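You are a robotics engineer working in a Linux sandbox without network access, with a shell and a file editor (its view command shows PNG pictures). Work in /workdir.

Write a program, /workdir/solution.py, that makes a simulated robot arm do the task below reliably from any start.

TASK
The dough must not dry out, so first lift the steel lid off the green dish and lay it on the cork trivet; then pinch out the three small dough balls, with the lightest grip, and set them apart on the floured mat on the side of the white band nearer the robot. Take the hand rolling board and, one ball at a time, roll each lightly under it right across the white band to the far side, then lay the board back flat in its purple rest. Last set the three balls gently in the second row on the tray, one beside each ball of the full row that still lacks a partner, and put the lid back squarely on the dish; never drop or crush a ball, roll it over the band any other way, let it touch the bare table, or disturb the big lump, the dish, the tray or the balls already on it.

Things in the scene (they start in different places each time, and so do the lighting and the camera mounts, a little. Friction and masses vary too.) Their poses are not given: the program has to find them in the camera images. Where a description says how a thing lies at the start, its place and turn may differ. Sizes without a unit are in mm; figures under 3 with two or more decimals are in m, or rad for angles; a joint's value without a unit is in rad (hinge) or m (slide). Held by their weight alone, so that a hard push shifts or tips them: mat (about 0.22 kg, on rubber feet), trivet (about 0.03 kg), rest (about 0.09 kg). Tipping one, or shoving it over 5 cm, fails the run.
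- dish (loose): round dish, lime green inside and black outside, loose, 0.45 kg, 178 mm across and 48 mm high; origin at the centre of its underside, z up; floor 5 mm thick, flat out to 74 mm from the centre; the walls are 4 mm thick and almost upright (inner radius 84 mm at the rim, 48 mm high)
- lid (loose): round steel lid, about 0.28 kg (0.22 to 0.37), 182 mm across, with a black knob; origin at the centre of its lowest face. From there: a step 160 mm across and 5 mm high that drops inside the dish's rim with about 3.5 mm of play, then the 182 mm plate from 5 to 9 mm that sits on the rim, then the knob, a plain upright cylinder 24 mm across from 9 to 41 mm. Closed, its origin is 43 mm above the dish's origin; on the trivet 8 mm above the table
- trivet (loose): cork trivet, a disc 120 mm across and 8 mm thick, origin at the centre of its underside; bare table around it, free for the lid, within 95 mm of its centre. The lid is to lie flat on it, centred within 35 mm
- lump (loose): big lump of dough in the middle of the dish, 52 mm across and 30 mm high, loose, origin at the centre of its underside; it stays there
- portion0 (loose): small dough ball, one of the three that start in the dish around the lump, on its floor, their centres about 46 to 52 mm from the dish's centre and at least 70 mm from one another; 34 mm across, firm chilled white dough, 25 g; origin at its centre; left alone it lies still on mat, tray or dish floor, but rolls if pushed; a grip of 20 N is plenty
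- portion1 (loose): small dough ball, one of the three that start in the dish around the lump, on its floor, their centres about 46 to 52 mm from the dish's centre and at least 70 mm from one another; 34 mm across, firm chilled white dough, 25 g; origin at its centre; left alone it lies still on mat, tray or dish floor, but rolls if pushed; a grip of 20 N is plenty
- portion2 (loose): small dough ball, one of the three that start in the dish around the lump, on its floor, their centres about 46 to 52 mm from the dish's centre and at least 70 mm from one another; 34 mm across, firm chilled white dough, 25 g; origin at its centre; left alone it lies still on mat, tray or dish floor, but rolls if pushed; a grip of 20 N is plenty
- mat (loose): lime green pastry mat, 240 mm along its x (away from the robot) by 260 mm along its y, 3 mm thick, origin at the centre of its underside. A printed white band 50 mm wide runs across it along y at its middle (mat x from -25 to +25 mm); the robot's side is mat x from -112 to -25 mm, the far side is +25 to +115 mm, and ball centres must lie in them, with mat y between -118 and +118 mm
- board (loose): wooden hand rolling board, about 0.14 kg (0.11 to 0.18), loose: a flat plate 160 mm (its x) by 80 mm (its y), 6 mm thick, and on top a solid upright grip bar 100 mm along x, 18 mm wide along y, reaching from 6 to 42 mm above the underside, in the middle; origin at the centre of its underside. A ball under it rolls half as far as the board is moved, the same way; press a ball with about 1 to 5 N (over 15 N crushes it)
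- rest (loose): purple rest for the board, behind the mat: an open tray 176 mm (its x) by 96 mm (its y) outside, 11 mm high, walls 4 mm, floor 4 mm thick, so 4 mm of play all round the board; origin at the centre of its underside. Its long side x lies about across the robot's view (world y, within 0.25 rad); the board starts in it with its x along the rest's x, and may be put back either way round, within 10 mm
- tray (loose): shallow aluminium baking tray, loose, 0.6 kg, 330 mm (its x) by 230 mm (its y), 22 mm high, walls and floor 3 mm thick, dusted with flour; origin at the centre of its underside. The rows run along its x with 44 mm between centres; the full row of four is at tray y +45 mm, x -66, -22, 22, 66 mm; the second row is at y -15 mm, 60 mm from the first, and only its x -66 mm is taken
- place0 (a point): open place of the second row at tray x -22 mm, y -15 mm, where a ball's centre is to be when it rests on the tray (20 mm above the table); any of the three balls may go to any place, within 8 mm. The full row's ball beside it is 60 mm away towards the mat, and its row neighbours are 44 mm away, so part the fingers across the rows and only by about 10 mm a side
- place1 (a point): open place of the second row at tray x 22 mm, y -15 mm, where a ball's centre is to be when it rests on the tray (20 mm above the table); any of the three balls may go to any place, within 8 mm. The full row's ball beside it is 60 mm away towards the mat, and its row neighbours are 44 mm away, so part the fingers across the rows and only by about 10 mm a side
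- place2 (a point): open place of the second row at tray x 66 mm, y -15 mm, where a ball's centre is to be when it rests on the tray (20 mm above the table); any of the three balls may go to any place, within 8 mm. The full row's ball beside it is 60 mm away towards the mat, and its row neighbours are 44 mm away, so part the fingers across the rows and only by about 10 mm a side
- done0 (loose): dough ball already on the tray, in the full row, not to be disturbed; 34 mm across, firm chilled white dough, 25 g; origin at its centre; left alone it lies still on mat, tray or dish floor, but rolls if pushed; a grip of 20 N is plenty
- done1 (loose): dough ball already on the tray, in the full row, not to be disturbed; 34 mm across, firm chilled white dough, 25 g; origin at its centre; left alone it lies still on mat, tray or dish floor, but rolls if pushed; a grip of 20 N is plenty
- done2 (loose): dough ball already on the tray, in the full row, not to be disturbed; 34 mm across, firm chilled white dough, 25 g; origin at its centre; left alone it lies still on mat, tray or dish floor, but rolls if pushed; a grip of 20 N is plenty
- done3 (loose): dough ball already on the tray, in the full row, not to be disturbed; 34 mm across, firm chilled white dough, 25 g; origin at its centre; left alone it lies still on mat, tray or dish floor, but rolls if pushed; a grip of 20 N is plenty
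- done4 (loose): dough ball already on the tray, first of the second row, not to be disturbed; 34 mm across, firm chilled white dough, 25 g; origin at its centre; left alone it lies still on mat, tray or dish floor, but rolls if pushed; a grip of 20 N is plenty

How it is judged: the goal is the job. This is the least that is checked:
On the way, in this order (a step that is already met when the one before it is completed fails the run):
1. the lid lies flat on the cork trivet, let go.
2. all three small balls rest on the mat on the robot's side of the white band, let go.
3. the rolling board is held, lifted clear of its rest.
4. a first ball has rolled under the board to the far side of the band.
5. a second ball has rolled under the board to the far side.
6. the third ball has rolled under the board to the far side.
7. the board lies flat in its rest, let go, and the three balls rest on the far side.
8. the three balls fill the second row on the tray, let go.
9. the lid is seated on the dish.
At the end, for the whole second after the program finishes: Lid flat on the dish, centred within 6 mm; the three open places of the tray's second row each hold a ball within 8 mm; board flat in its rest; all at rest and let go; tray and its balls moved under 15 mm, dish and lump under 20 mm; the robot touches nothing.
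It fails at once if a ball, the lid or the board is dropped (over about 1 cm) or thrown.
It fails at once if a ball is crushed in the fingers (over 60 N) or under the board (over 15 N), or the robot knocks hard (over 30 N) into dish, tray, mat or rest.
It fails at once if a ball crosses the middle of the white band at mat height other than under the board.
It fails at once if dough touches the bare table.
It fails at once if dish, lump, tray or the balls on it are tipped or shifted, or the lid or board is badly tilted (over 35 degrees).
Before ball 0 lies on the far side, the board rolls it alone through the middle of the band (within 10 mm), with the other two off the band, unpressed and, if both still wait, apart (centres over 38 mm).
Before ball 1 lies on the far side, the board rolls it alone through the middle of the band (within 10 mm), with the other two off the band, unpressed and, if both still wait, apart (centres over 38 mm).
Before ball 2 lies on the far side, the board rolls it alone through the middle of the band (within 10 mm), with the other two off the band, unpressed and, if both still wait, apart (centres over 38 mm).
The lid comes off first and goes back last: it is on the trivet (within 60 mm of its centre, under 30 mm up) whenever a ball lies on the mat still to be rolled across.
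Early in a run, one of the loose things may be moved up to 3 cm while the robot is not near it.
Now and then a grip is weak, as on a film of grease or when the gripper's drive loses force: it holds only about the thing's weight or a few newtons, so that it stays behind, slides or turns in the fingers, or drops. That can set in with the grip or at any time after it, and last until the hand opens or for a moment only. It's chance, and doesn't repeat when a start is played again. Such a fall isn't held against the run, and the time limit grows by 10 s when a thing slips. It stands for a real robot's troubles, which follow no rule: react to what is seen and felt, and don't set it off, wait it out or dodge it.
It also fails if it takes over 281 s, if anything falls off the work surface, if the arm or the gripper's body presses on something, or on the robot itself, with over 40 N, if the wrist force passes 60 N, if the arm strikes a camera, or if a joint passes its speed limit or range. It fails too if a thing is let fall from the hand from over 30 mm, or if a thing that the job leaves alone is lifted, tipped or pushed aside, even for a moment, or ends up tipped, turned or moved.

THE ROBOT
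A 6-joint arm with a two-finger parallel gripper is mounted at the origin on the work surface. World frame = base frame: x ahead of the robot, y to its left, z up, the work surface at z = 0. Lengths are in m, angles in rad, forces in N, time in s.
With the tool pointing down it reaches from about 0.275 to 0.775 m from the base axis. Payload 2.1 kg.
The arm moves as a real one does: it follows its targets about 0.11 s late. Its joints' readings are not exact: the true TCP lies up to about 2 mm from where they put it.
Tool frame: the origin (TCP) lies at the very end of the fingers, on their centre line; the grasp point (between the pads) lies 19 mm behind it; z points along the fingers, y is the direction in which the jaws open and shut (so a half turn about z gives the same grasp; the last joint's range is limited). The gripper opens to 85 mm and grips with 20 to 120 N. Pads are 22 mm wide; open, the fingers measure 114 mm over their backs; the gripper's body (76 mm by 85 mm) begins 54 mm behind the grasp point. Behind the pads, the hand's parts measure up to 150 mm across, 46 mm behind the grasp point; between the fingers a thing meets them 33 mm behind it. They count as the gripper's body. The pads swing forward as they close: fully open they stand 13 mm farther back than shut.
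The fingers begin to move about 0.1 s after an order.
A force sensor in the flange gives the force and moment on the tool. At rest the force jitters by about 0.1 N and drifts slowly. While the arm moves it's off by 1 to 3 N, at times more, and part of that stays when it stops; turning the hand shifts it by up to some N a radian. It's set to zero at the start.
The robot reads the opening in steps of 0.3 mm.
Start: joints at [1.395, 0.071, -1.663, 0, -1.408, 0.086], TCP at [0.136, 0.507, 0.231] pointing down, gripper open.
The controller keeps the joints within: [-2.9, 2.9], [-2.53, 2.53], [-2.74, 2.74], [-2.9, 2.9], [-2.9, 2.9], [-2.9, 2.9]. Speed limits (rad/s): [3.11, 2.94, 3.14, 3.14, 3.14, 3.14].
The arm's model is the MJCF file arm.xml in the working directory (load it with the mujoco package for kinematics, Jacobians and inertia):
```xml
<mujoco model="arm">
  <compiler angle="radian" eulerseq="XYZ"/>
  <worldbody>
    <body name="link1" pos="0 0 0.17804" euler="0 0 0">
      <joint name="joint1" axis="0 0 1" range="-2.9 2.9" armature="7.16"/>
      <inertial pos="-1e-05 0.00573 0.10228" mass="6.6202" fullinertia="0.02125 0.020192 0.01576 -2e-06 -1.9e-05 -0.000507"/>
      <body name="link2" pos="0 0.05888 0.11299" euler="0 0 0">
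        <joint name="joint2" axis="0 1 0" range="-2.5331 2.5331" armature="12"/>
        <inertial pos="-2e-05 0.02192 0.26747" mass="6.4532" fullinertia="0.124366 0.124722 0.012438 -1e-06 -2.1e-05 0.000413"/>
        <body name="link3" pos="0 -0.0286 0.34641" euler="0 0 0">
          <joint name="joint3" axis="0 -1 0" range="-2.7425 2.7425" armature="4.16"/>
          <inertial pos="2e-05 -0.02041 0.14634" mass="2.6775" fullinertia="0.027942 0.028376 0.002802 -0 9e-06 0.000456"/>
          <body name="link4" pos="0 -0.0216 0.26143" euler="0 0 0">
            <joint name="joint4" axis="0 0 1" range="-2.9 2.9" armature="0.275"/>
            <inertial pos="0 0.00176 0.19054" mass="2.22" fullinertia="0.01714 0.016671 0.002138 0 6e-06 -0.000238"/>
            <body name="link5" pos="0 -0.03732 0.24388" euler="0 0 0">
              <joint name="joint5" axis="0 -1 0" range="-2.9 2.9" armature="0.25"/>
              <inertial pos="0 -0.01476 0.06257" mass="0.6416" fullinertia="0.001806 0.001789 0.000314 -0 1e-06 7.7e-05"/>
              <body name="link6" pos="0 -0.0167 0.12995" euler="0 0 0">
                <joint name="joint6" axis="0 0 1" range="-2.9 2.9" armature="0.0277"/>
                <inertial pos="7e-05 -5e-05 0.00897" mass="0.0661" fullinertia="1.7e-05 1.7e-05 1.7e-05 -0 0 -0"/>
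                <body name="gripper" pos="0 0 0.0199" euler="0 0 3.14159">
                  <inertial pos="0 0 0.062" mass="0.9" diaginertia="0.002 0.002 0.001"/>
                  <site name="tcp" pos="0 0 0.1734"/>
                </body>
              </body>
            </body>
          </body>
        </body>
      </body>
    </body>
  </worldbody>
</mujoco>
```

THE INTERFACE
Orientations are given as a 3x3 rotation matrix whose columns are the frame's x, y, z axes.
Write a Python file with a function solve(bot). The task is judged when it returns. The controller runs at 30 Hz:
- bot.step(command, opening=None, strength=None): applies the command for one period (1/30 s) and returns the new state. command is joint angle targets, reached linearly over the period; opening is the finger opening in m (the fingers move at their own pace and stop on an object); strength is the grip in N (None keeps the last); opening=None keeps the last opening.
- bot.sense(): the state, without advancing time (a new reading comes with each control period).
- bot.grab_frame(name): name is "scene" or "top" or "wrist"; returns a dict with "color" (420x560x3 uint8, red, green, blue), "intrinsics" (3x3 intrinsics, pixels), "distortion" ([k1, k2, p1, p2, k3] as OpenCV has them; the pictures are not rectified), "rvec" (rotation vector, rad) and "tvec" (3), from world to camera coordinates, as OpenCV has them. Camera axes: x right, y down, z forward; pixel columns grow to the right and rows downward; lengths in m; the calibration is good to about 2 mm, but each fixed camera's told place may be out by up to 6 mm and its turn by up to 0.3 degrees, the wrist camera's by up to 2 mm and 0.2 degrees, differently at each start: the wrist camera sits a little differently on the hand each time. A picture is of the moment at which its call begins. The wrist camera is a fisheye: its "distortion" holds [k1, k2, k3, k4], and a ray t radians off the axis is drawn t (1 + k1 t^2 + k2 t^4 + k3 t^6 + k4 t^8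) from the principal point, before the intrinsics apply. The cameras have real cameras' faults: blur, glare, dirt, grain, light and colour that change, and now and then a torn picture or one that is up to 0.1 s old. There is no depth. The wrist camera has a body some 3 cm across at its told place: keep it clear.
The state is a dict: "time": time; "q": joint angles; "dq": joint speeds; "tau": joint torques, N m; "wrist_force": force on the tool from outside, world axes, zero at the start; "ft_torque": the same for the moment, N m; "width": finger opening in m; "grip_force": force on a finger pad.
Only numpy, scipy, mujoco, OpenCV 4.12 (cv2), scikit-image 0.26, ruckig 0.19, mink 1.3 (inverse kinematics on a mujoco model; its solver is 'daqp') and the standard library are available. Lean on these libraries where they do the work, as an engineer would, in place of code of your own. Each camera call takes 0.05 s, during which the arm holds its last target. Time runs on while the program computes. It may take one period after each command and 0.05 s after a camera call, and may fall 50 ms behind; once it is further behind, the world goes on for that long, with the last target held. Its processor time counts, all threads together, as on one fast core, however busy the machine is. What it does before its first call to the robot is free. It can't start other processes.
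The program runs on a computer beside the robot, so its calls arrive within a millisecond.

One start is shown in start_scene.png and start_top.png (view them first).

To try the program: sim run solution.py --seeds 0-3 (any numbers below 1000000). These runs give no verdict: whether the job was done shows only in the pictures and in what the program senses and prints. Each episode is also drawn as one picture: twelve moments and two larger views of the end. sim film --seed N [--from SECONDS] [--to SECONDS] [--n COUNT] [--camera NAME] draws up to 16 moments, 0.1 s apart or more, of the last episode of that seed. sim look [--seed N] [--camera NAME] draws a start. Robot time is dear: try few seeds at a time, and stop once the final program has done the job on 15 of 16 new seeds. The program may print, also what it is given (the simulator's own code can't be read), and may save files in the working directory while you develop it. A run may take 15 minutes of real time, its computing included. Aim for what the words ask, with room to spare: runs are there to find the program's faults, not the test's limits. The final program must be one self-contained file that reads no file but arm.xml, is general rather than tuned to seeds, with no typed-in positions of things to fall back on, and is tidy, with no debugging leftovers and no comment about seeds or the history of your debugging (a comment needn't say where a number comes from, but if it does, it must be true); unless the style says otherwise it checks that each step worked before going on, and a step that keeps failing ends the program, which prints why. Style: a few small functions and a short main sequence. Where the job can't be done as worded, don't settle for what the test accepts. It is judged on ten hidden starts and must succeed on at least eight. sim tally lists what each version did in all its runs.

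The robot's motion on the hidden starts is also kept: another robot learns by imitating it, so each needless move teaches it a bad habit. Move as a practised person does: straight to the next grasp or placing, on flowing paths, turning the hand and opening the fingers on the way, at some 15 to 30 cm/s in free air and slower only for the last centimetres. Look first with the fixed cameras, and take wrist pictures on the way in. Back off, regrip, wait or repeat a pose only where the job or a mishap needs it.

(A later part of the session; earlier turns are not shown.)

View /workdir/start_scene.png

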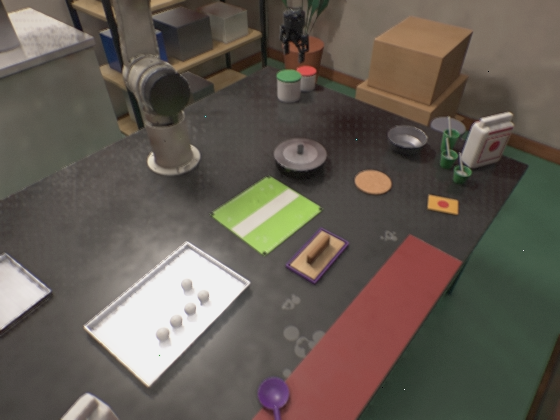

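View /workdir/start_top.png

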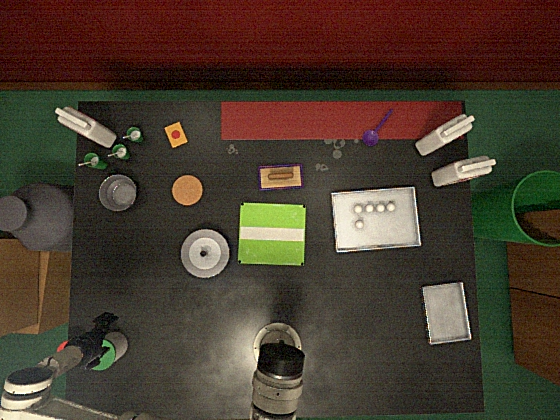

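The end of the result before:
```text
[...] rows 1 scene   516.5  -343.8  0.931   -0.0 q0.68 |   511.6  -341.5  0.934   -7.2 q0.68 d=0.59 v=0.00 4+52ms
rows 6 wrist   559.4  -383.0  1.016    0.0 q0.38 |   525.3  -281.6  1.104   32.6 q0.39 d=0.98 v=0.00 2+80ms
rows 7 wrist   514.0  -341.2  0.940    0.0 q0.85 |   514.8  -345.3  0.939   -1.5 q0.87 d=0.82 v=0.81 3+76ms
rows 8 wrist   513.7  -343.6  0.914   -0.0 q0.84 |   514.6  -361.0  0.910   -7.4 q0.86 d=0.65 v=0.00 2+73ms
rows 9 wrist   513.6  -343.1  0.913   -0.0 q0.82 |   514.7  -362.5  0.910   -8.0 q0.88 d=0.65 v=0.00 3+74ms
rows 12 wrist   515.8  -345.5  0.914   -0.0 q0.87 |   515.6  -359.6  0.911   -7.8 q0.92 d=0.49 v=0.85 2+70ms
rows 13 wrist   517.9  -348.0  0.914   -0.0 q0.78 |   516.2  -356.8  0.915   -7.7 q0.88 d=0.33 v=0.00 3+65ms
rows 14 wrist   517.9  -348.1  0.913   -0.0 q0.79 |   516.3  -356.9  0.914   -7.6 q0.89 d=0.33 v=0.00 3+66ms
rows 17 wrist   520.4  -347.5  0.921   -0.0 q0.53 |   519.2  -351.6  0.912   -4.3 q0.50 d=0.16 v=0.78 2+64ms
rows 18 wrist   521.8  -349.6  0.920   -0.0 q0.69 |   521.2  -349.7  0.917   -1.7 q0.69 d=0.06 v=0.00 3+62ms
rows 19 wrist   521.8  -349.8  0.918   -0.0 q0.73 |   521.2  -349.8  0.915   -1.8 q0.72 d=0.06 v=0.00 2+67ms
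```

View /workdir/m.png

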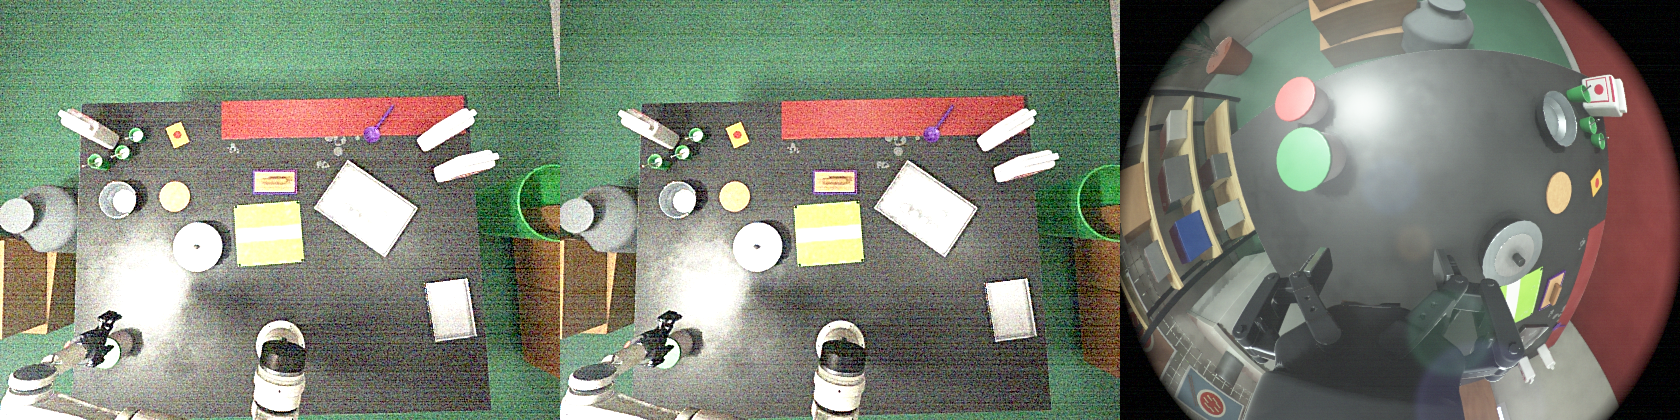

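```bash
cd /workdir; cat > dev/t3.py <<'E'
import sys,pickle,time; sys.path.insert(0,'dev')
from vis import *
log,_=pickle.load(open('data/s9.pkl','rb'))
ims=[]
for n,s,f in log[:4]:
    v=View(f,False)
    sc,pl=match(TRIVET,[v],Pose(.59+.4j,0,0),.03,[0],.005); print(n,sc.max(),pl.ravel()[sc.argmax()])
    p=v.plan(.49+.3j,.008,.0005,(400,400)); ims.append(np.vstack([np.uint8(np.clip(np.exp(p)-30,0,255))[:,:,::-1],np.dstack([np.uint8(np.clip(128+200*(p@BROWN),0,255))]*3)]))
cv2.imwrite('m.png',np.hstack(ims))
E
python dev/t3.py
```

View /workdir/m.png

```text
top 0.362101 (0.61+0.41000000000000003j)
scene 0.9232907 (0.585+0.41500000000000004j)
top 0.5310354 (0.585+0.4j)
scene 0.92202634 (0.585+0.41500000000000004j)
```

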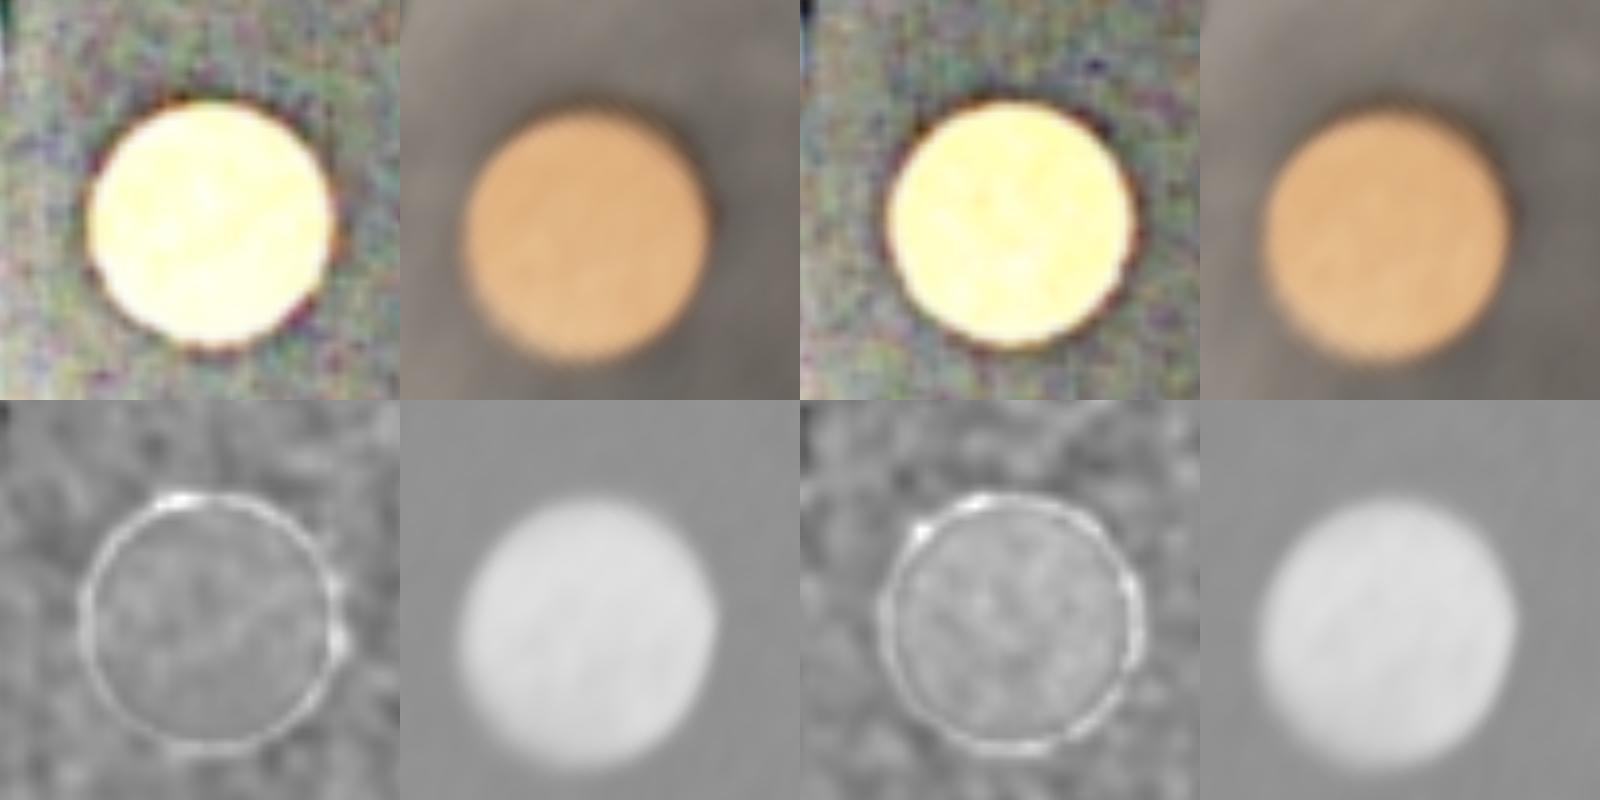

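```bash
cd /workdir; cat > solution.py <<'E'
"""Uncover the dough, roll three balls across the mat's band, row them on the tray, cover the dough.

Units are m, rad, N and s. A place on the table is the complex number x + iy.
"""
from collections import deque, namedtuple

import cv2
import mink
import mujoco
import numpy as np
import ruckig

cv2.setNumThreads(1)

Pose = namedtuple("Pose", "xy yaw z")

PERIOD, SHUTTER, LAG = 1 / 30, 0.05, 0.11
BALL_R = 0.017
LID_ON_DISH, LID_ON_TRIVET, BOARD_IN_REST = 0.043, 0.008, 0.004
BALL_IN_DISH, BALL_ON_MAT, BALL_ON_TRAY = 0.022, 0.020, 0.020
LANES = (-0.075, 0.0, 0.075)
BAND_GAP = 0.052
PLACES = (-0.022 - 0.015j, 0.022 - 0.015j, 0.066 - 0.015j)
ROWED = (-0.066 + 0.045j, -0.022 + 0.045j, 0.022 + 0.045j, 0.066 + 0.045j, -0.066 - 0.015j)
PRESS = 3.0


class Mishap(Exception):
    """A step went wrong and may be tried again."""


def turn(angle):
    return np.exp(1j * angle)


def within(frame, xy):
    return frame.xy + xy * turn(frame.yaw)


def seen_from(frame, xy):
    return (xy - frame.xy) * turn(-frame.yaw)


# ---------------------------------------------------------------- outlines

Edge = namedtuple("Edge", "points normals z tint signed ball", defaults=(True, None))
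GREY, LIME, BROWN = np.float32([[1 / 3, 1 / 3, 1 / 3], [0, 1, -1], [1, 0, -1]])


def ring(radius, z, tint, signed=True, count=64):
    normals = turn(np.arange(count) * 2 * np.pi / count)
    return Edge(radius * normals, normals, z, tint, signed)


def sphere(centre, z, tint, signed=True):
    return ring(BALL_R, z, tint, signed, 32)._replace(ball=centre)


def box(length, width, z, tint, ends=True):
    s = np.linspace(-0.45, 0.45, 16)
    half = np.r_[length / 2 + 1j * width * s, (length * s + 0.5j * width) if ends else []]
    normals = np.repeat([1, 1j], len(s))[:len(half)]
    return Edge(np.r_[half, -half], np.r_[normals, -normals], z, tint)


LID = [ring(0.091, 0.008, GREY, False)]
DISH = [ring(0.084, 0.048, LIME)]
TRIVET = [ring(0.060, 0.008, BROWN), ring(0.060, 0.008, GREY, False)]
MAT = [box(0.240, 0.260, 0.003, LIME), box(0.050, 0.260, 0.003, -LIME, ends=False)]
BOARD = [box(0.160, 0.080, 0.006, BROWN)]
REST = [box(0.176, 0.096, 0.011, -LIME)]
TRAY = [box(0.330, 0.230, 0.022, GREY)]
ROWS = [sphere(centre, BALL_ON_TRAY, GREY, False) for centre in ROWED]
BALL = [sphere(0, 0, -LIME)]
PALE_BALL = [sphere(0, 0, GREY, False)]


# ---------------------------------------------------------------- vision

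class View:
    def __init__(self, frame, fisheye, hand=None):
        self.image = cv2.GaussianBlur(np.float32(frame["color"]), (0, 0), 0.6)
        self.rvec, self.shift = np.array(frame["rvec"], float), np.array(frame["tvec"], float).ravel()
        self.rot = cv2.Rodrigues(self.rvec)[0]
        eye = -self.rot.T @ self.shift
        self.xy, self.z, self.hand = complex(*eye[:2]), eye[2], hand
        self.lens = np.array(frame["intrinsics"], float), np.array(frame["distortion"], float)
        self.model = cv2.fisheye if fisheye else cv2

    def plan(self, corner, z, cell, size):
        plane = np.c_[self.rot[:, :2] * cell, self.rot @ [corner.real, corner.imag, z] + self.shift]
        maps = self.model.initUndistortRectifyMap(*self.lens, np.linalg.inv(plane), np.eye(3), (size, size), cv2.CV_32FC1)
        return cv2.remap(self.image, *maps, cv2.INTER_LINEAR, borderMode=cv2.BORDER_REPLICATE)

    def colours(self, xy, z):
        points = np.stack([xy.real, xy.imag, np.full(xy.shape, z)], -1).reshape(-1, 1, 3)
        pixels = np.float32(self.model.projectPoints(points, self.rvec, self.shift, *self.lens)[0])
        pixels = pixels.reshape(-1, xy.shape[-1], 2)
        return cv2.remap(self.image, pixels, None, cv2.INTER_LINEAR, borderMode=cv2.BORDER_REPLICATE).reshape(*xy.shape, 3)

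    def grain(self, xy, z):
        return np.hypot(abs(xy - self.xy), self.z - z) / self.lens[0][0, 0]

    def outline(self, edge, pose):
        if edge.ball is None:
            return within(pose, edge.points), edge.normals * turn(pose.yaw)
        ray, height = within(pose, edge.ball) - self.xy, self.z - pose.z - edge.z
        drop = height ** 2 - BALL_R ** 2
        minor = BALL_R * height / np.sqrt(drop)
        major = minor * np.sqrt(1 + abs(ray) ** 2 / drop)
        n, axis = edge.normals, turn(np.angle(ray))
        points = self.xy + ray * height ** 2 / drop + axis * (major * n.real + 1j * minor * n.imag)
        return points, axis * turn(np.angle(minor * n.real + 1j * major * n.imag))


def two_channels(field):
    return np.float32(np.dstack([field.real, field.imag]))


def match(shape, view, guess, reach, yaws, cell):
    n = int(round(reach / cell))
    steps = np.arange(-n, n + 1) * cell
    places = guess.xy + steps + 1j * steps[:, None]
    scores = np.zeros((len(yaws),) + places.shape, np.float32)
    for edge in shape:
        outlines = [view.outline(edge, guess._replace(yaw=yaw)) for yaw in yaws]
        m = int(max(abs(points - guess.xy).max() for points, _ in outlines) / cell) + 2
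        plan = view.plan(guess.xy - (n + m) * cell * (1 + 1j), guess.z + edge.z, cell, 2 * (n + m) + 1)
        tint = cv2.GaussianBlur(np.log(plan + 30) @ edge.tint, (0, 0), 1.0)
        slope = (cv2.Sobel(tint, -1, 1, 0) + 1j * cv2.Sobel(tint, -1, 0, 1)) / 8
        power = 1 if edge.signed else 2
        field = two_channels((slope / np.hypot(abs(slope), 0.03)) ** power)
        for score, (points, normals) in zip(scores, outlines):
            at = (points - guess.xy) / cell + (m + 0.5) * (1 + 1j)
            template = np.zeros((2 * m + 1,) * 2, complex)
            np.add.at(template, (at.imag.astype(int), at.real.astype(int)), (-normals) ** power)
            score += cv2.matchTemplate(field, two_channels(template), cv2.TM_CCORR)
    return scores / sum(len(edge.points) for edge in shape), places


def edge_offsets(view, edge, pose, span):
    points, normals = view.outline(edge, pose)
    z = pose.z + edge.z
    pitch = view.grain(pose.xy, z) / 2
    n = int(span / pitch) + 3
    along = np.arange(-n, n + 1) * pitch
    beside = np.array([-1.5j, 1.5j])[:, None, None] * pitch
    tint = view.colours(points[:, None] + normals[:, None] * (along + beside), z).mean(0) @ edge.tint
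    fall = tint[:, :-2] - tint[:, 2:]
    fall = fall if edge.signed else abs(fall)
    inner = fall[:, 1:-1]
    peaks = np.where((inner >= fall[:, :-2]) & (inner >= fall[:, 2:]), inner, 0)
    best = (peaks * np.exp(-0.5 * (along[2:-2] / span) ** 2)).argmax(1)
    rows = np.arange(len(points))
    a, b, c = (fall[rows, best + k] for k in range(3))
    offsets = along[best + 2] + pitch * np.clip(0.5 * (c - a) / np.maximum(2 * b - a - c, 1e-6), -1, 1)
    motions = [np.ones_like(points), np.full_like(points, 1j), 1j * (points - pose.xy),
               (points - view.xy) / (view.z - z), normals]
    return (motions * normals.conj()).real.T, offsets, np.clip(peaks[rows, best] / 6, 0, 1) ** 2


def refine(shape, view, pose, span, free_z=False):
    grain = view.grain(pose.xy, pose.z)
    turns = len(shape) > 2 or np.ptp(abs(shape[0].points)) > 1e-6
    stiffness = np.diag([1e-2, 1e-2, 1e-6 if turns else 1e6, 1e-2 if free_z else 1e6, 1e6 if free_z else 2])
    for reach in np.maximum([span, span / 2, 0], 2 * grain):
        slopes, offsets, strength = map(np.concatenate, zip(*(edge_offsets(view, e, pose, reach) for e in shape)))
        step = np.zeros(5)
        for scale in np.geomspace(reach, 0.7 * grain, 6):
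            weight = strength / (1 + ((offsets - slopes @ step) / scale) ** 2) ** 2
            step = np.linalg.solve(slopes.T * weight @ slopes + stiffness, slopes.T @ (weight * offsets))
        pose = Pose(pose.xy + complex(*step[:2]), pose.yaw + step[2], pose.z + step[3])
    return pose, np.mean(strength * (abs(offsets - slopes @ step) < grain))


def locate(shape, view, guess, reach, swing=0.0, free_z=False):
    size = abs(shape[0].points).max()
    cell = max(size / 30, 0.0015)
    yaws = guess.yaw + np.linspace(-swing, swing, 2 * int(np.ceil(swing * size / cell / 3)) + 1)
    scores, places = match(shape, view, guess, reach, yaws, cell)
    k, i, j = np.unravel_index(scores.argmax(), scores.shape)
    return refine(shape, view, Pose(places[i, j], yaws[k], guess.z), 2 * cell, free_z)


def search(shape, views, guess, reach, yaws, cell, allowed):
    total = 0
    for view in views:
        scores, places = match(shape, view, guess, reach, yaws, cell)
        total = total + scores + np.array([cv2.dilate(score, np.ones((3, 3))) for score in scores])
    total = np.where(allowed(places), total / (2 * len(views)), -1)
    k, i, j = np.unravel_index(total.argmax(), total.shape)
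    return Pose(places[i, j], yaws[k], guess.z), total[k, i, j]


class Thing:
    def __init__(self, name, shape, pose, grip=None):
        self.name, self.shape, self.pose, self.grip = name, shape, pose, grip
        self.last = pose

    def look(self, view, reach=0.04):
        swing = 0.1 if np.ptp(abs(self.shape[0].points)) > 1e-6 else 0
        pose, quality = locate(self.shape, view, self.pose, reach, swing)
        print(f"  see {self.name} {pose.xy * 1e3:.1f} {pose.yaw:.3f} q{quality:.2f}")
        if quality < 0.35:
            return False
        agreed = abs(pose.xy - self.last.xy) < 0.004
        self.last = pose
        if agreed:
            self.pose = pose
        return agreed


# ---------------------------------------------------------------- motion

class Stroke:
    def __init__(self, delta, start, speed):
        self.delta, self.start = np.array(delta, float), start
        self.length = max(np.linalg.norm(self.delta[:3]), 0.16 * abs(self.delta[3]), 1e-6)
        request, self.path = ruckig.InputParameter(1), ruckig.Trajectory(1)
        request.target_position = [self.length]
        request.max_velocity, request.max_acceleration, request.max_jerk = [speed], [0.9], [3.5]
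        ruckig.Ruckig(1).calculate(request, self.path)

    @property
    def end(self):
        return self.start + self.path.duration

    def left(self, time):
        done = self.path.at_time(np.clip(time - self.start, 0, self.path.duration))[0][0]
        return self.delta * (1 - done / self.length)

    def time_to(self, distance):
        times = np.linspace(0, self.path.duration, 30)
        return np.interp(distance, [self.path.at_time(t)[0][0] for t in times], times)


class Arm:
    def __init__(self, bot):
        self.bot = bot
        model = mujoco.MjModel.from_xml_path("arm.xml")
        self.planned, self.measured = mink.Configuration(model), mink.Configuration(model)
        self.task = mink.FrameTask("tcp", "site", position_cost=1.0, orientation_cost=1.0)
        self.state = bot.sense()
        self.planned.update(self.state["q"])
        self.clock = self.clear_at = 0.0
        self.strokes, self.forces = [], deque([0.0], maxlen=4)
        self.opening, self.strength, self.holding = self.state["width"], 20.0, None
        hand = self.hand()
        self.end = np.array([hand.xy.real, hand.xy.imag, hand.z, hand.yaw])

    @property
    def goal(self):
        return Pose(complex(*self.end[:2]), self.end[3], self.end[2])

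    def hand(self):
        self.measured.update(self.state["q"])
        tcp = self.measured.get_transform_frame_to_world("tcp", "site").as_matrix()
        return Pose(complex(*tcp[:2, 3]), np.arctan2(tcp[1, 0], tcp[0, 0]), tcp[2, 3])

    def push(self, xy=0j, z=0.0, yaw=0.0, start=0.0, speed=0.28):
        stroke = Stroke([xy.real, xy.imag, z, yaw], max(start, self.clock), speed)
        self.strokes.append(stroke)
        self.end += stroke.delta
        return stroke

    def steer(self, pose, **timing):
        return self.push(pose.xy - self.goal.xy, yaw=pose.yaw - self.goal.yaw, **timing)

    def target(self, time):
        return self.end - sum(stroke.left(time) for stroke in self.strokes)

    def tick(self, lead=0.0):
        self.clock += PERIOD
        self.strokes = [stroke for stroke in self.strokes if stroke.end > self.clock]
        *position, yaw = self.target(self.clock + lead)
        down = mink.SO3.from_rpy_radians(np.pi, 0, yaw)
        self.task.set_target(mink.SE3.from_rotation_and_translation(down, np.array(position)))
        for _ in range(2):
            self.planned.integrate_inplace(mink.solve_ik(self.planned, [self.task], 1.0, "daqp", 1e-9), 1.0)
        self.state = self.bot.step(self.planned.q, self.opening, self.strength)
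        self.forces.append(self.state["wrist_force"][2])
        if self.holding and self.state["width"] < self.holding.grip.width - 0.008:
            name, self.holding = self.holding.name, None
            raise Mishap(f"the {name} slipped out of the fingers")

    def until(self, time):
        while self.clock < time:
            self.tick()

    def halt(self):
        self.end, self.strokes = self.target(self.clock), []

    def snap(self, camera="wrist"):
        self.tick(lead=SHUTTER / 2)
        self.clock += SHUTTER
        print(f"snap {camera} {self.state['time']:.2f}")
        return View(self.bot.grab_frame(camera), camera == "wrist", self.hand())

    def rise(self, clear, top):
        low = self.goal.z
        stroke = self.push(z=top - low)
        self.clear_at = stroke.start + stroke.time_to(clear - low) - 0.12


# ---------------------------------------------------------------- skills

Grip = namedtuple("Grip", "width opening strength height clear")
KNOB = Grip(0.024, 0.056, 30, 0.014, 0.042)
BAR = Grip(0.018, 0.050, 70, 0.011, 0.045)
PINCH = Grip(0.034, 0.052, 20, -0.011, 0.042)


def nearest_yaw(arm, xy, yaw):
    options = yaw + np.pi * np.arange(-3, 4)
    options = options[abs(options - np.angle(xy)) < 2.5]
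    return options[abs(options - arm.goal.yaw).argmin()]


def approach(arm, aim, hover, watch):
    across = arm.steer(aim(), start=arm.clear_at)
    sink = arm.push(z=hover - arm.goal.z, start=arm.clear_at)
    if sink.delta[2] < 0:
        sink.start = max(sink.start, across.end - sink.path.duration)
    arrival, agreed = max(across.end, sink.end), False
    for moment in np.r_[-0.8, -0.5, np.arange(-0.2, 1.5, 0.2)]:
        if arrival + moment < arm.clock - 0.1 and moment < -0.3:
            continue
        arm.until(arrival + moment - PERIOD)
        agreed = watch(arm.snap())
        fix = arm.steer(aim())
        if agreed and moment > -0.3:
            return arm.until(fix.end - 0.25)
    raise Mishap("the wrist camera could not make out the goal")


def grasp(arm, thing, yaw=None, hover=None, watch=None):
    grip = thing.grip
    arm.until(arm.clear_at)
    arm.opening = grip.opening
    yaw = nearest_yaw(arm, thing.pose.xy, arm.goal.yaw if yaw is None else yaw) - thing.pose.yaw
    approach(arm, lambda: Pose(thing.pose.xy, thing.pose.yaw + yaw, 0),
             hover or thing.pose.z + grip.height + grip.clear, watch or thing.look)
    down = arm.push(z=thing.pose.z + grip.height - arm.goal.z)
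    arm.until(down.end - 0.05)
    arm.opening, arm.strength = 0.0, grip.strength
    widths, deadline = deque(maxlen=3), arm.clock + 2.0
    while arm.clock < deadline and not (len(widths) == 3 and np.ptp(widths) < 0.0005 and widths[0] < grip.opening - 0.004):
        arm.tick()
        widths.append(arm.state["width"])
    print("grasp", thing.name, arm.state["time"], arm.state["width"], arm.state["grip_force"])
    if abs(arm.state["width"] - grip.width) > 0.004:
        raise Mishap(f"the fingers missed the {thing.name}")
    arm.holding = thing
    arm.offset = Pose(0j, -yaw, -grip.height)


def check_hold(arm, view):
    thing, hand, offset = arm.holding, view.hand, arm.offset
    guess = Pose(within(hand, offset.xy), hand.yaw + offset.yaw, hand.z + offset.z)
    pose, quality = locate(thing.shape, view, guess, 0.012)
    free, fq = locate(thing.shape, view, guess, 0.012, free_z=True)
    print(f"  hold {thing.name} {seen_from(hand, pose.xy) * 1e3:.1f} {pose.yaw - guess.yaw:.3f} q{quality:.2f} | {seen_from(hand, free.xy) * 1e3:.1f} dz {(free.z - guess.z) * 1e3:.1f} q{fq:.2f}")
    if quality > 0.3:
        arm.offset = Pose(seen_from(hand, pose.xy), pose.yaw - hand.yaw, offset.z)


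def carry(arm, place, yaw, hover, watch):
    def aim():
        hand_yaw = yaw()
        return Pose(place() - arm.offset.xy * turn(hand_yaw), hand_yaw, 0)

    def watch_both(view):
        check_hold(arm, view)
        return watch(view)

    approach(arm, aim, hover - arm.offset.z, watch_both)


def touch_down(arm, z, force, speed=0.015, overshoot=0.003):
    floor = z - arm.offset.z
    down = arm.push(z=floor + 0.004 - arm.goal.z)
    arm.until(down.end - 0.15)
    arm.push(z=-0.004 - overshoot, speed=speed)
    arm.until(down.end + 0.05)
    tare = np.mean(arm.forces)
    while arm.strokes and arm.forces[-1] - tare < force:
        arm.tick()
    arm.halt()
    gap = arm.hand().z - floor
    arm.push(z=0.7 * (arm.hand().z - arm.goal.z))
    print(f"touch {arm.state['time']:.2f} gap {gap * 1e3:.1f} f {arm.forces[-1] - tare:.1f}")
    return gap, tare


def release(arm, opening):
    arm.holding, arm.opening = None, opening
    deadline = arm.clock + 1.0
    while arm.clock < deadline and arm.state["width"] < opening - 0.004:
        arm.tick()


# ---------------------------------------------------------------- the job

class Table:
    def __init__(self, arm):
        views = [arm.snap(camera) for camera in ("top", "scene")]
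        taken = []

        def find(name, shape, z, yaws, cell, radius, grip=None):
            def allowed(xy):
                return np.all([abs(abs(xy) - 0.53) < 0.27] + [abs(xy - at) > r + radius for at, r in taken], 0)
            pose, score = search(shape, views, Pose(0.5 + 0j, 0, z), 0.6, yaws, cell, allowed)
            print(name, pose, score)
            if score < 0.3:
                raise Mishap(f"the fixed cameras do not show the {name}")
            taken.append((pose.xy, radius))
            return Thing(name, shape, pose, grip)

        self.mat = find("mat", MAT, 0, np.linspace(-0.24, 0.24, 7), 0.008, 0.11)
        self.tray = find("tray", TRAY, 0, np.arange(32) * np.pi / 32, 0.010, 0.105)
        self.lid = find("lid", LID, LID_ON_DISH, [0], 0.005, 0.08, KNOB)
        self.board = find("board", BOARD, BOARD_IN_REST, np.pi / 2 + np.linspace(-0.24, 0.24, 5), 0.006, 0.04, BAR)
        self.trivet = find("trivet", TRIVET, 0, [0], 0.005, 0.05)
        self.dish = Thing("dish", DISH, self.lid.pose._replace(z=0))
        self.rest = Thing("rest", REST, self.board.pose._replace(z=0))
        votes = 0
        for view in views:
            pose = refine(TRAY, view, self.tray.pose, 0.015)[0]
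            v = np.array([match(ROWS, view, pose, 0.006, [pose.yaw + flip], 0.003)[0].max() for flip in (0, np.pi)])
            print("rows", v)
            votes = votes + v
        self.tray.pose = self.tray.pose._replace(yaw=self.tray.pose.yaw + np.pi * votes.argmax())
        self.balls = []


def uncover(arm, table):
    lid, trivet = table.lid, table.trivet
    grasp(arm, lid, watch=lambda view: [trivet.look(view), lid.look(view)][1])
    table.dish.pose = lid.pose._replace(z=0)
    arm.rise(arm.goal.z + 0.012, arm.goal.z + 0.035)
    yaw = arm.goal.yaw
    carry(arm, lambda: trivet.pose.xy, lambda: yaw, 0.05, lambda view: trivet.look(view) or True)
    touch_down(arm, LID_ON_TRIVET, 2.0)
    lid.pose = lid.last = Pose(within(arm.goal, arm.offset.xy), 0, LID_ON_TRIVET)
    release(arm, 0.05)
    arm.rise(0.055, 0.10)


def find_balls(arm, table):
    views = [arm.snap(camera) for camera in ("top", "scene", "wrist")]
    centre = table.dish.pose.xy
    for _ in range(3):
        def allowed(xy):
            return np.all([abs(abs(xy - centre) - 0.049) < 0.01] + [abs(xy - b.pose.xy) > 0.06 for b in table.balls], 0)
        pose, score = search(BALL, views, Pose(centre, 0, BALL_IN_DISH), 0.06, [0], 0.003, allowed)
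        print("ball", pose, score)
        table.balls.append(Thing("ball", BALL, pose, PINCH))


def ball_to_mat(arm, table, lane):
    dish, mat = table.dish, table.mat
    inside = [b for b in table.balls if abs(b.pose.xy - dish.pose.xy) < 0.08]

    def pinch_yaw(ball):
        return nearest_yaw(arm, ball.pose.xy, np.angle(ball.pose.xy - dish.pose.xy))
    ball = min(inside, key=lambda b: abs(pinch_yaw(b) - arm.goal.yaw))

    def watch(view):
        dish.look(view)
        return [b.look(view, 0.025) for b in inside][inside.index(ball)]
    grasp(arm, ball, pinch_yaw(ball), 0.062, watch)
    arm.rise(0.058, 0.085)
    yaw = arm.goal.yaw
    carry(arm, lambda: within(mat.pose, -BAND_GAP + 1j * lane), lambda: yaw, 0.055, mat.look)
    touch_down(arm, BALL_ON_MAT, 1.5)
    ball.pose = ball.last = Pose(within(arm.goal, arm.offset.xy), 0, BALL_ON_MAT)
    release(arm, 0.046)
    arm.rise(0.035, 0.09)
    arm.until(arm.clock + 0.15)
    ball.look(arm.snap())


def roll(arm, table, ball):
    mat = table.mat

    def run():
        return BAND_GAP - seen_from(mat.pose, ball.pose.xy).real
    yaw = nearest_yaw(arm, mat.pose.xy, mat.pose.yaw - arm.offset.yaw) - mat.pose.yaw
    carry(arm, lambda: ball.pose.xy - run() / 2 * turn(mat.pose.yaw), lambda: mat.pose.yaw + yaw, 0.058,
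          lambda view: [mat.look(view), ball.look(view), True][2])
    gap, tare = touch_down(arm, BALL_ON_MAT + BALL_R, 1.0, speed=0.008, overshoot=0.004)
    stroke = arm.push(2 * run() * turn(mat.pose.yaw), speed=0.09)
    while arm.clock < stroke.end + LAG:
        arm.end[2] += np.clip(0.0005 * (arm.forces[-1] - tare - PRESS), -0.003, 0.01) * PERIOD
        arm.tick()
    ball.pose = ball.last = ball.pose._replace(xy=ball.pose.xy + run() * turn(mat.pose.yaw))
    arm.rise(arm.goal.z + 0.008, arm.goal.z + 0.025)


def roll_balls(arm, table):
    board, rest = table.board, table.rest
    grasp(arm, board, board.pose.yaw, watch=lambda view: [rest.look(view), board.look(view)][1])
    rest.look(arm.snap())
    arm.rise(0.03, 0.075)
    for ball in table.balls_by_lane():
        roll(arm, table, ball)
    yaw = nearest_yaw(arm, rest.pose.xy, rest.pose.yaw) - rest.pose.yaw
    carry(arm, lambda: rest.pose.xy, lambda: rest.pose.yaw + yaw - (arm.offset.yaw + np.pi / 2) % np.pi + np.pi / 2, 0.035,
          lambda view: rest.look(view) or True)
    arm.strength = 25
    touch_down(arm, BOARD_IN_REST, 3.0)
    release(arm, 0.045)
    arm.rise(0.05, 0.09)
    arm.until(arm.clock + 0.15)
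    board.look(arm.snap())


Table.balls_by_lane = lambda self: sorted(self.balls, key=lambda b: -seen_from(self.mat.pose, b.pose.xy).imag)


def ball_to_tray(arm, table, ball, place):
    tray = table.tray
    grasp(arm, ball, tray.pose.yaw)
    arm.rise(0.035, 0.075)
    yaw = nearest_yaw(arm, tray.pose.xy, tray.pose.yaw) - tray.pose.yaw
    carry(arm, lambda: within(tray.pose, place), lambda: tray.pose.yaw + yaw, 0.062, tray.look)
    touch_down(arm, BALL_ON_TRAY, 1.5)
    ball.shape = PALE_BALL
    ball.pose = ball.last = Pose(within(arm.goal, arm.offset.xy), 0, BALL_ON_TRAY)
    release(arm, 0.044)
    arm.rise(0.042, 0.09)
    arm.until(arm.clock + 0.15)
    ball.look(arm.snap(), 0.015)


def cover(arm, table):
    lid, dish = table.lid, table.dish
    grasp(arm, lid, watch=lambda view: [dish.look(view), lid.look(view)][1])
    arm.rise(0.055, 0.09)
    yaw = arm.goal.yaw
    pose = dish.pose
    carry(arm, lambda: pose.xy, lambda: yaw, 0.07, lambda view: dish.look(view) or True)
    touch_down(arm, LID_ON_DISH, 2.0)
    release(arm, 0.05)
    arm.rise(0.09, 0.13)
    arm.until(arm.clock + 1)
    lid.pose = pose._replace(z=LID_ON_DISH)
    lid.look(arm.snap())


def solve(bot):
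    arm = Arm(bot)
    try:
        table = Table(arm)
        uncover(arm, table)
        find_balls(arm, table)
        for lane in LANES[::-1]:
            ball_to_mat(arm, table, lane)
        roll_balls(arm, table)
        for ball, place in zip(table.balls_by_lane()[::-1], PLACES):
            ball_to_tray(arm, table, ball, place)
        cover(arm, table)
    except Mishap as why:
        print("Stopped:", why)
E
cat > dev/rec_tail.py <<'E'


# ---- development recorder
import pickle as _pk, builtins as _b
_solve = solve
class _Rec:
    def __init__(s, bot): s.bot, s.log, s.st, s.last = bot, [], [], None
    def sense(s): s.last = s.bot.sense(); return s.last
    def step(s, q, o=None, f=None):
        s.last = s.bot.step(q, o, f); s.st.append((np.array(q), s.last, o, f)); return s.last
    def grab_frame(s, n):
        f = s.bot.grab_frame(n); s.log.append((n, s.last, f)); return f
_lines = []
def print(*a):
    t = ' '.join(map(str, a)); _lines.append(t)
    if not t.startswith(('snap', '  ')): _b.print(t)
def solve(bot):
    r = _Rec(bot)
    try: _solve(r)
    finally:
        tag = '%05d' % (int(abs(np.ravel(r.log[0][2]['tvec'])[0]) * 1e8) % 100000)
        _pk.dump((r.log, r.st), open(f'data/t{tag}.pkl', 'wb')); open(f'data/t{tag}.txt', 'w').write('\n'.join(_lines)); _b.print('TAG', tag)
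E
cat > dev/run.sh <<'E'
#!/bin/bash
cd /workdir; cat solution.py dev/rec_tail.py > dev/rec.py
sim run dev/rec.py --seeds $1 > o.txt 2>&1
awk '/^seed [0-9]+:/{s=$2; gsub(":","",s)} /TAG/{print "mv data/t"$NF".pkl data/r"s".pkl; mv data/t"$NF".txt data/r"s".txt"}' o.txt | sh
cat o.txt
E
chmod +x dev/run.sh; time dev/run.sh 1; cat data/r1.txt
```

```text
seed 1: ran (70.18 s, 0.33 s of it while the program computed)
  peaks (forces smoothed over 0.04 s; joint_speed as a share of its limit): {'wrist_N': 23.15, 'joint_speed': 0.7}
  printed:
    mat Pose(xy=np.complex128(0.46799999999999997+0.048j), yaw=np.float64(0.0), z=0) 0.8817684
    tray Pose(xy=np.complex128(0.49-0.36j), yaw=np.float64(3.043417883165112), z=0) 0.9547217
    lid Pose(xy=np.complex128(0.4+0.3j), yaw=0, z=0.043) 0.9611889
    board Pose(xy=np.complex128(0.698+0.036000000000000004j), yaw=np.float64(1.5707963267948966), z=0.004) 0.905769
    trivet Pose(xy=np.complex128(0.615+0.365j), yaw=0, z=0) 0.9472592
    rows [0.0185342  0.42845926]
    rows [0.01561892 0.55846655]
    grasp lid 3.175 0.022991 30.064094066619873
    touch 5.62 gap -0.6 f 8.8
    ball Pose(xy=np.complex128(0.35114058609031873+0.3204432723915872j), yaw=0, z=0.022) 0.7580053
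    ball Pose(xy=np.complex128(0.4411405860903187+0.3234432723915872j), yaw=0, z=0.022) 0.6396193
    ball Pose(xy=np.complex128(0.3961405860903187+0.2544432723915872j), yaw=0, z=0.022) 0.46608725
    grasp ball 8.725 0.032409 19.86961930990219
    touch 11.07 gap -0.1 f 12.3
    grasp ball 13.8083 0.032409 19.86474573612213
    touch 16.56 gap 0.3 f 2.3
    grasp ball 19.525 0.032409 19.84999269247055
    touch 22.54 gap 0.4 f 3.5
    grasp board 25.6083 0.016897000000000002 69.90085244178772
    touch 28.54 gap 0.5 f 1.9
    touch 33.66 gap 0.5 f 1.7
    touch 38.74 gap 0.8 f 1.4
    touch 43.86 gap -0.1 f 13.3
    grasp ball 46.7583 0.032409 19.80617344379425
    touch 49.74 gap -0.6 f 9.3
    grasp ball 53.175 0.032409 19.80818599462509
    touch 56.46 gap -0.7 f 6.4
    grasp ball 60.1583 0.032409 19.81476455926895
    touch 63.67 gap -0.7 f 5.0
    grasp lid 68.275 0.022991 30.049880146980286
    Stopped: the lid slipped out of the fingers
    TAG 11390
seed 1 drawn, picture: /workdir/pics/film_18_1.png
1 run
snap top 0.03
snap scene 0.12
mat Pose(xy=np.complex128(0.46799999999999997+0.048j), yaw=np.float64(0.0), z=0) 0.8817684
tray Pose(xy=np.complex128(0.49-0.36j), yaw=np.float64(3.043417883165112), z=0) 0.9547217
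lid Pose(xy=np.complex128(0.4+0.3j), yaw=0, z=0.043) 0.9611889
board Pose(xy=np.complex128(0.698+0.036000000000000004j), yaw=np.float64(1.5707963267948966), z=0.004) 0.905769
trivet Pose(xy=np.complex128(0.615+0.365j), yaw=0, z=0) 0.9472592
rows [0.0185342  0.42845926]
rows [0.01561892 0.55846655]
snap wrist 1.43
  see trivet 609.2+357.3j 0.000 q0.98
  see lid 397.2+293.7j 0.000 q0.83
snap wrist 1.71
  see trivet 609.9+357.4j 0.000 q1.00
  see lid 398.0+293.4j 0.000 q0.81
snap wrist 2.02
  see trivet 611.8+356.5j 0.000 q0.98
  see lid 399.1+293.4j 0.000 q0.85
grasp lid 3.175 0.022991 30.064094066619873
snap wrist 3.91
  hold lid -0.1+1.6j 0.000 q0.64 | -0.3+1.6j dz -0.5 q0.66
  see trivet 606.2+341.1j 0.000 q0.73
snap wrist 4.22
  hold lid -0.2+1.7j 0.000 q0.69 | -0.4+1.6j dz -0.6 q0.69
  see trivet 604.8+340.5j 0.000 q0.40
snap wrist 4.51
  hold lid -0.4+1.8j 0.000 q0.69 | -0.4+1.8j dz -0.1 q0.69
  see trivet 606.3+317.2j 0.000 q0.16
touch 5.62 gap -0.6 f 8.8
snap top 5.92
snap scene 6.01
snap wrist 6.09
ball Pose(xy=np.complex128(0.35114058609031873+0.3204432723915872j), yaw=0, z=0.022) 0.7580053
ball Pose(xy=np.complex128(0.4411405860903187+0.3234432723915872j), yaw=0, z=0.022) 0.6396193
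ball Pose(xy=np.complex128(0.3961405860903187+0.2544432723915872j), yaw=0, z=0.022) 0.46608725
snap wrist 6.81
  see dish 401.6+299.2j -0.000 q0.34
  see ball 356.3+317.5j 0.000 q0.84
  see ball 444.1+316.9j 0.000 q0.80
  see ball 394.4+282.7j -0.000 q0.07
snap wrist 7.09
  see dish 405.2+293.4j -0.000 q0.30
  see ball 356.5+316.6j -0.000 q0.84
  see ball 444.6+316.1j -0.000 q0.74
  see ball 400.1+246.7j -0.000 q0.47
snap wrist 7.41
  see dish 397.7+290.6j -0.000 q0.21
  see ball 357.0+315.8j -0.000 q0.99
  see ball 444.9+315.3j -0.000 q0.90
  see ball 399.6+246.0j 0.000 q0.88
grasp ball 8.725 0.032409 19.86961930990219
snap wrist 9.36
  hold ball -0.3+1.4j 0.000 q0.80 | -1.9+1.7j dz -2.5 q0.80
  see mat 463.5+44.9j -0.058 q0.34
snap wrist 9.68
  hold ball -0.4+1.4j 0.000 q0.78 | -2.5+1.9j dz -3.3 q0.76
  see mat 464.4+44.1j -0.055 q0.46
snap wrist 9.96
  hold ball -0.4+1.4j 0.000 q0.75 | -2.1+1.8j dz -2.7 q0.75
  see mat 465.3+42.6j -0.054 q0.53
touch 11.07 gap -0.1 f 12.3
snap wrist 11.47
  see ball 417.9+120.1j 0.000 q0.97
snap wrist 12.06
  see dish 408.5+299.8j -0.000 q0.31
  see ball 359.9+319.9j -0.000 q0.82
  see ball 448.6+318.5j -0.000 q0.75
snap wrist 12.34
  see dish 404.1+300.5j 0.000 q0.40
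  see ball 356.9+317.3j -0.000 q0.77
  see ball 446.4+317.2j -0.000 q0.61
snap wrist 12.66
  see dish 404.0+297.5j 0.000 q0.37
  see ball 356.1+314.6j 0.000 q0.61
  see ball 444.4+316.8j 0.000 q0.80
grasp ball 13.8083 0.032409 19.86474573612213
snap wrist 14.94
  hold ball 1.0+1.5j -0.000 q0.46 | -0.3+1.8j dz -2.1 q0.51
  see mat 464.8+45.5j -0.052 q0.81
snap wrist 15.26
  hold ball 13.0-4.8j 0.000 q0.18 | 14.5-4.3j dz 4.7 q0.18
  see mat 465.8+45.1j -0.053 q0.81
snap wrist 15.54
  hold ball 1.1+1.3j 0.000 q0.64 | -0.4+1.6j dz -2.5 q0.64
  see mat 466.6+44.3j -0.053 q0.79
touch 16.56 gap 0.3 f 2.3
snap wrist 16.96
  see ball 414.8+47.0j -0.000 q0.81
snap wrist 17.81
  see dish 401.1+290.5j 0.000 q0.34
  see ball 358.3+319.1j -0.000 q0.79
snap wrist 18.12
  see dish 400.4+299.9j -0.000 q0.24
  see ball 358.2+318.1j 0.000 q0.78
snap wrist 18.41
  see dish 400.7+295.4j 0.000 q0.05
  see ball 358.0+317.0j 0.000 q0.99
grasp ball 19.525 0.032409 19.84999269247055
snap wrist 20.93
  hold ball -0.1+1.6j 0.000 q0.30 | 0.7+1.2j dz 1.7 q0.26
  see mat 466.8+43.7j -0.055 q0.93
snap wrist 21.24
  hold ball -0.2+1.4j 0.000 q0.35 | 0.7+1.1j dz 2.1 q0.35
  see mat 468.0+44.4j -0.053 q0.74
snap wrist 21.52
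  hold ball 0.2+1.5j 0.000 q0.56 | -1.9+1.8j dz -3.7 q0.55
  see mat 468.7+44.5j -0.055 q0.71
touch 22.54 gap 0.4 f 3.5
snap wrist 22.94
  see ball 413.1-27.5j 0.000 q0.99
snap wrist 23.86
  see rest 699.0+33.4j 1.611 q0.83
  see board 697.7+34.4j 1.604 q1.00
snap wrist 24.14
  see rest 698.7+34.4j 1.620 q0.86
  see board 697.5+35.3j 1.605 q0.88
snap wrist 24.46
  see rest 698.5+34.6j 1.626 q0.91
  see board 697.5+35.6j 1.608 q0.89
grasp board 25.6083 0.016897000000000002 69.90085244178772
snap wrist 25.64
  see rest 698.6+34.0j 1.620 q0.66
snap wrist 26.89
  hold board 1.0+1.2j -0.003 q0.52 | 0.3+1.5j dz -4.0 q0.54
  see mat 468.5+46.3j -0.055 q0.64
  see ball 421.9+124.2j 0.000 q0.11
snap wrist 27.18
  hold board 0.5+1.2j 0.004 q0.53 | -0.2+1.5j dz -3.4 q0.56
  see mat 466.8+46.0j -0.048 q0.70
  see ball 402.9+89.4j 0.000 q0.32
snap wrist 27.49
  hold board 0.8+1.2j 0.000 q0.65 | 0.1+1.5j dz -2.8 q0.63
  see mat 466.2+45.7j -0.047 q0.78
  see ball 396.2+88.2j 0.000 q0.10
touch 28.54 gap 0.5 f 1.9
snap wrist 32.01
  hold board 1.1+1.2j -0.003 q0.62 | 0.2+1.6j dz -3.6 q0.65
  see mat 467.5+46.3j -0.052 q0.55
  see ball 422.9+57.5j -0.000 q0.09
snap wrist 32.29
  hold board 0.8+1.3j -0.005 q0.59 | -0.1+1.7j dz -3.8 q0.60
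  see mat 466.7+45.3j -0.052 q0.65
  see ball 409.6+46.8j -0.000 q0.31
snap wrist 32.61
  hold board 0.8+1.1j 0.006 q0.62 | 0.1+1.5j dz -3.9 q0.60
  see mat 466.7+44.6j -0.053 q0.86
  see ball 402.3+22.5j -0.000 q0.13
touch 33.66 gap 0.5 f 1.7
snap wrist 37.12
  hold board 1.0+1.1j -0.001 q0.60 | 0.3+1.5j dz -3.7 q0.63
  see mat 468.1+46.3j -0.050 q0.48
  see ball 415.1-48.2j 0.000 q0.15
snap wrist 37.41
  hold board 0.8+1.2j -0.003 q0.60 | 0.0+1.7j dz -3.9 q0.60
  see mat 467.0+45.6j -0.058 q0.67
  see ball 406.4-27.8j 0.000 q0.34
snap wrist 37.73
  hold board 0.7+1.1j 0.004 q0.64 | 0.1+1.5j dz -3.1 q0.63
  see mat 467.8+44.7j -0.056 q0.75
  see ball 388.2-11.6j 0.000 q0.19
touch 38.74 gap 0.8 f 1.4
snap wrist 42.24
  hold board 1.3+1.1j -0.002 q0.58 | 0.5+1.5j dz -2.7 q0.65
  see rest 698.5+34.3j 1.613 q0.75
snap wrist 42.52
  hold board 1.0+1.0j 0.000 q0.66 | 0.4+1.3j dz -2.5 q0.66
  see rest 698.4+34.7j 1.621 q0.50
snap wrist 42.84
  hold board 0.9+0.8j 0.001 q0.64 | 0.4+1.1j dz -2.6 q0.67
  see rest 711.3+34.8j 1.616 q0.25
touch 43.86 gap -0.1 f 13.3
snap wrist 44.36
  see board 698.8+34.7j 1.620 q0.57
snap wrist 45.08
  see ball 515.4-31.1j 0.000 q0.54
snap wrist 45.36
  see ball 515.5-31.5j 0.000 q0.50
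snap wrist 45.67
  see ball 514.5-32.5j 0.000 q0.78
grasp ball 46.7583 0.032409 19.80617344379425
snap wrist 48.02
  hold ball 7.4-6.8j -0.000 q0.01 | 7.7-7.0j dz 0.3 q0.01
  see tray 485.1-355.1j 6.160 q0.68
snap wrist 48.34
  hold ball -13.3+3.2j -0.000 q0.01 | -13.0+3.0j dz 0.5 q0.01
  see tray 486.4-355.1j 6.165 q0.50
snap wrist 48.62
  hold ball -5.0-13.7j 0.000 q0.01 | -5.7-13.9j dz -1.2 q0.01
  see tray 486.3-354.7j 6.171 q0.41
touch 49.74 gap -0.6 f 9.3
snap wrist 50.11
  see ball 464.0-366.2j -0.000 q0.89
snap wrist 51.49
  see ball 520.9+43.4j -0.000 q0.84
snap wrist 51.77
  see ball 520.0+42.9j -0.000 q0.91
snap wrist 52.09
  see ball 518.8+42.5j -0.000 q0.74
grasp ball 53.175 0.032409 19.80818599462509
snap wrist 54.71
  hold ball -3.9-12.2j 0.000 q0.02 | -4.3-12.1j dz -0.8 q0.02
  see tray 485.6-354.6j 6.163 q0.69
snap wrist 54.99
  hold ball 1.7-8.5j 0.000 q0.01 | 1.7-8.5j dz 0.4 q0.01
  see tray 487.4-356.5j 6.161 q0.50
snap wrist 55.31
  hold ball -8.2-14.5j -0.000 q0.01 | -8.4-14.6j dz -0.3 q0.02
  see tray 486.8-354.4j 6.173 q0.45
touch 56.46 gap -0.7 f 6.4
snap wrist 56.83
  see ball 508.2-370.5j -0.000 q0.88
snap wrist 58.48
  see ball 523.7+118.4j -0.000 q0.71
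snap wrist 58.76
  see ball 522.6+118.0j -0.000 q0.75
snap wrist 59.08
  see ball 521.9+117.6j -0.000 q0.65
grasp ball 60.1583 0.032409 19.81476455926895
snap wrist 61.96
  hold ball 6.8-11.5j -0.000 q0.03 | 6.9-11.5j dz 0.2 q0.03
  see tray 485.7-354.1j 6.165 q0.69
snap wrist 62.27
  hold ball -5.2-12.2j 0.000 q0.01 | -5.5-12.2j dz -0.4 q0.02
  see tray 486.4-353.9j 6.167 q0.58
snap wrist 62.56
  hold ball 7.8-10.4j 0.000 q0.01 | 8.1-10.5j dz 0.4 q0.01
  see tray 486.4-354.2j 6.173 q0.42
touch 63.67 gap -0.7 f 5.0
snap wrist 64.04
  see ball 551.3-375.1j -0.000 q0.85
snap wrist 66.53
  see dish 402.0+285.4j 0.000 q0.08
  see lid 607.7+344.1j 0.000 q0.94
snap wrist 66.81
  see dish 420.8+258.4j 0.000 q0.10
  see lid 606.8+343.8j -0.000 q0.90
snap wrist 67.12
  see dish 417.8+297.3j 0.000 q0.03
  see lid 605.9+343.6j -0.000 q0.89
grasp lid 68.275 0.022991 30.049880146980286
Stopped: the lid slipped out of the fingers

real	2m34.974s
user	0m0.070s
sys	0m0.015s
```

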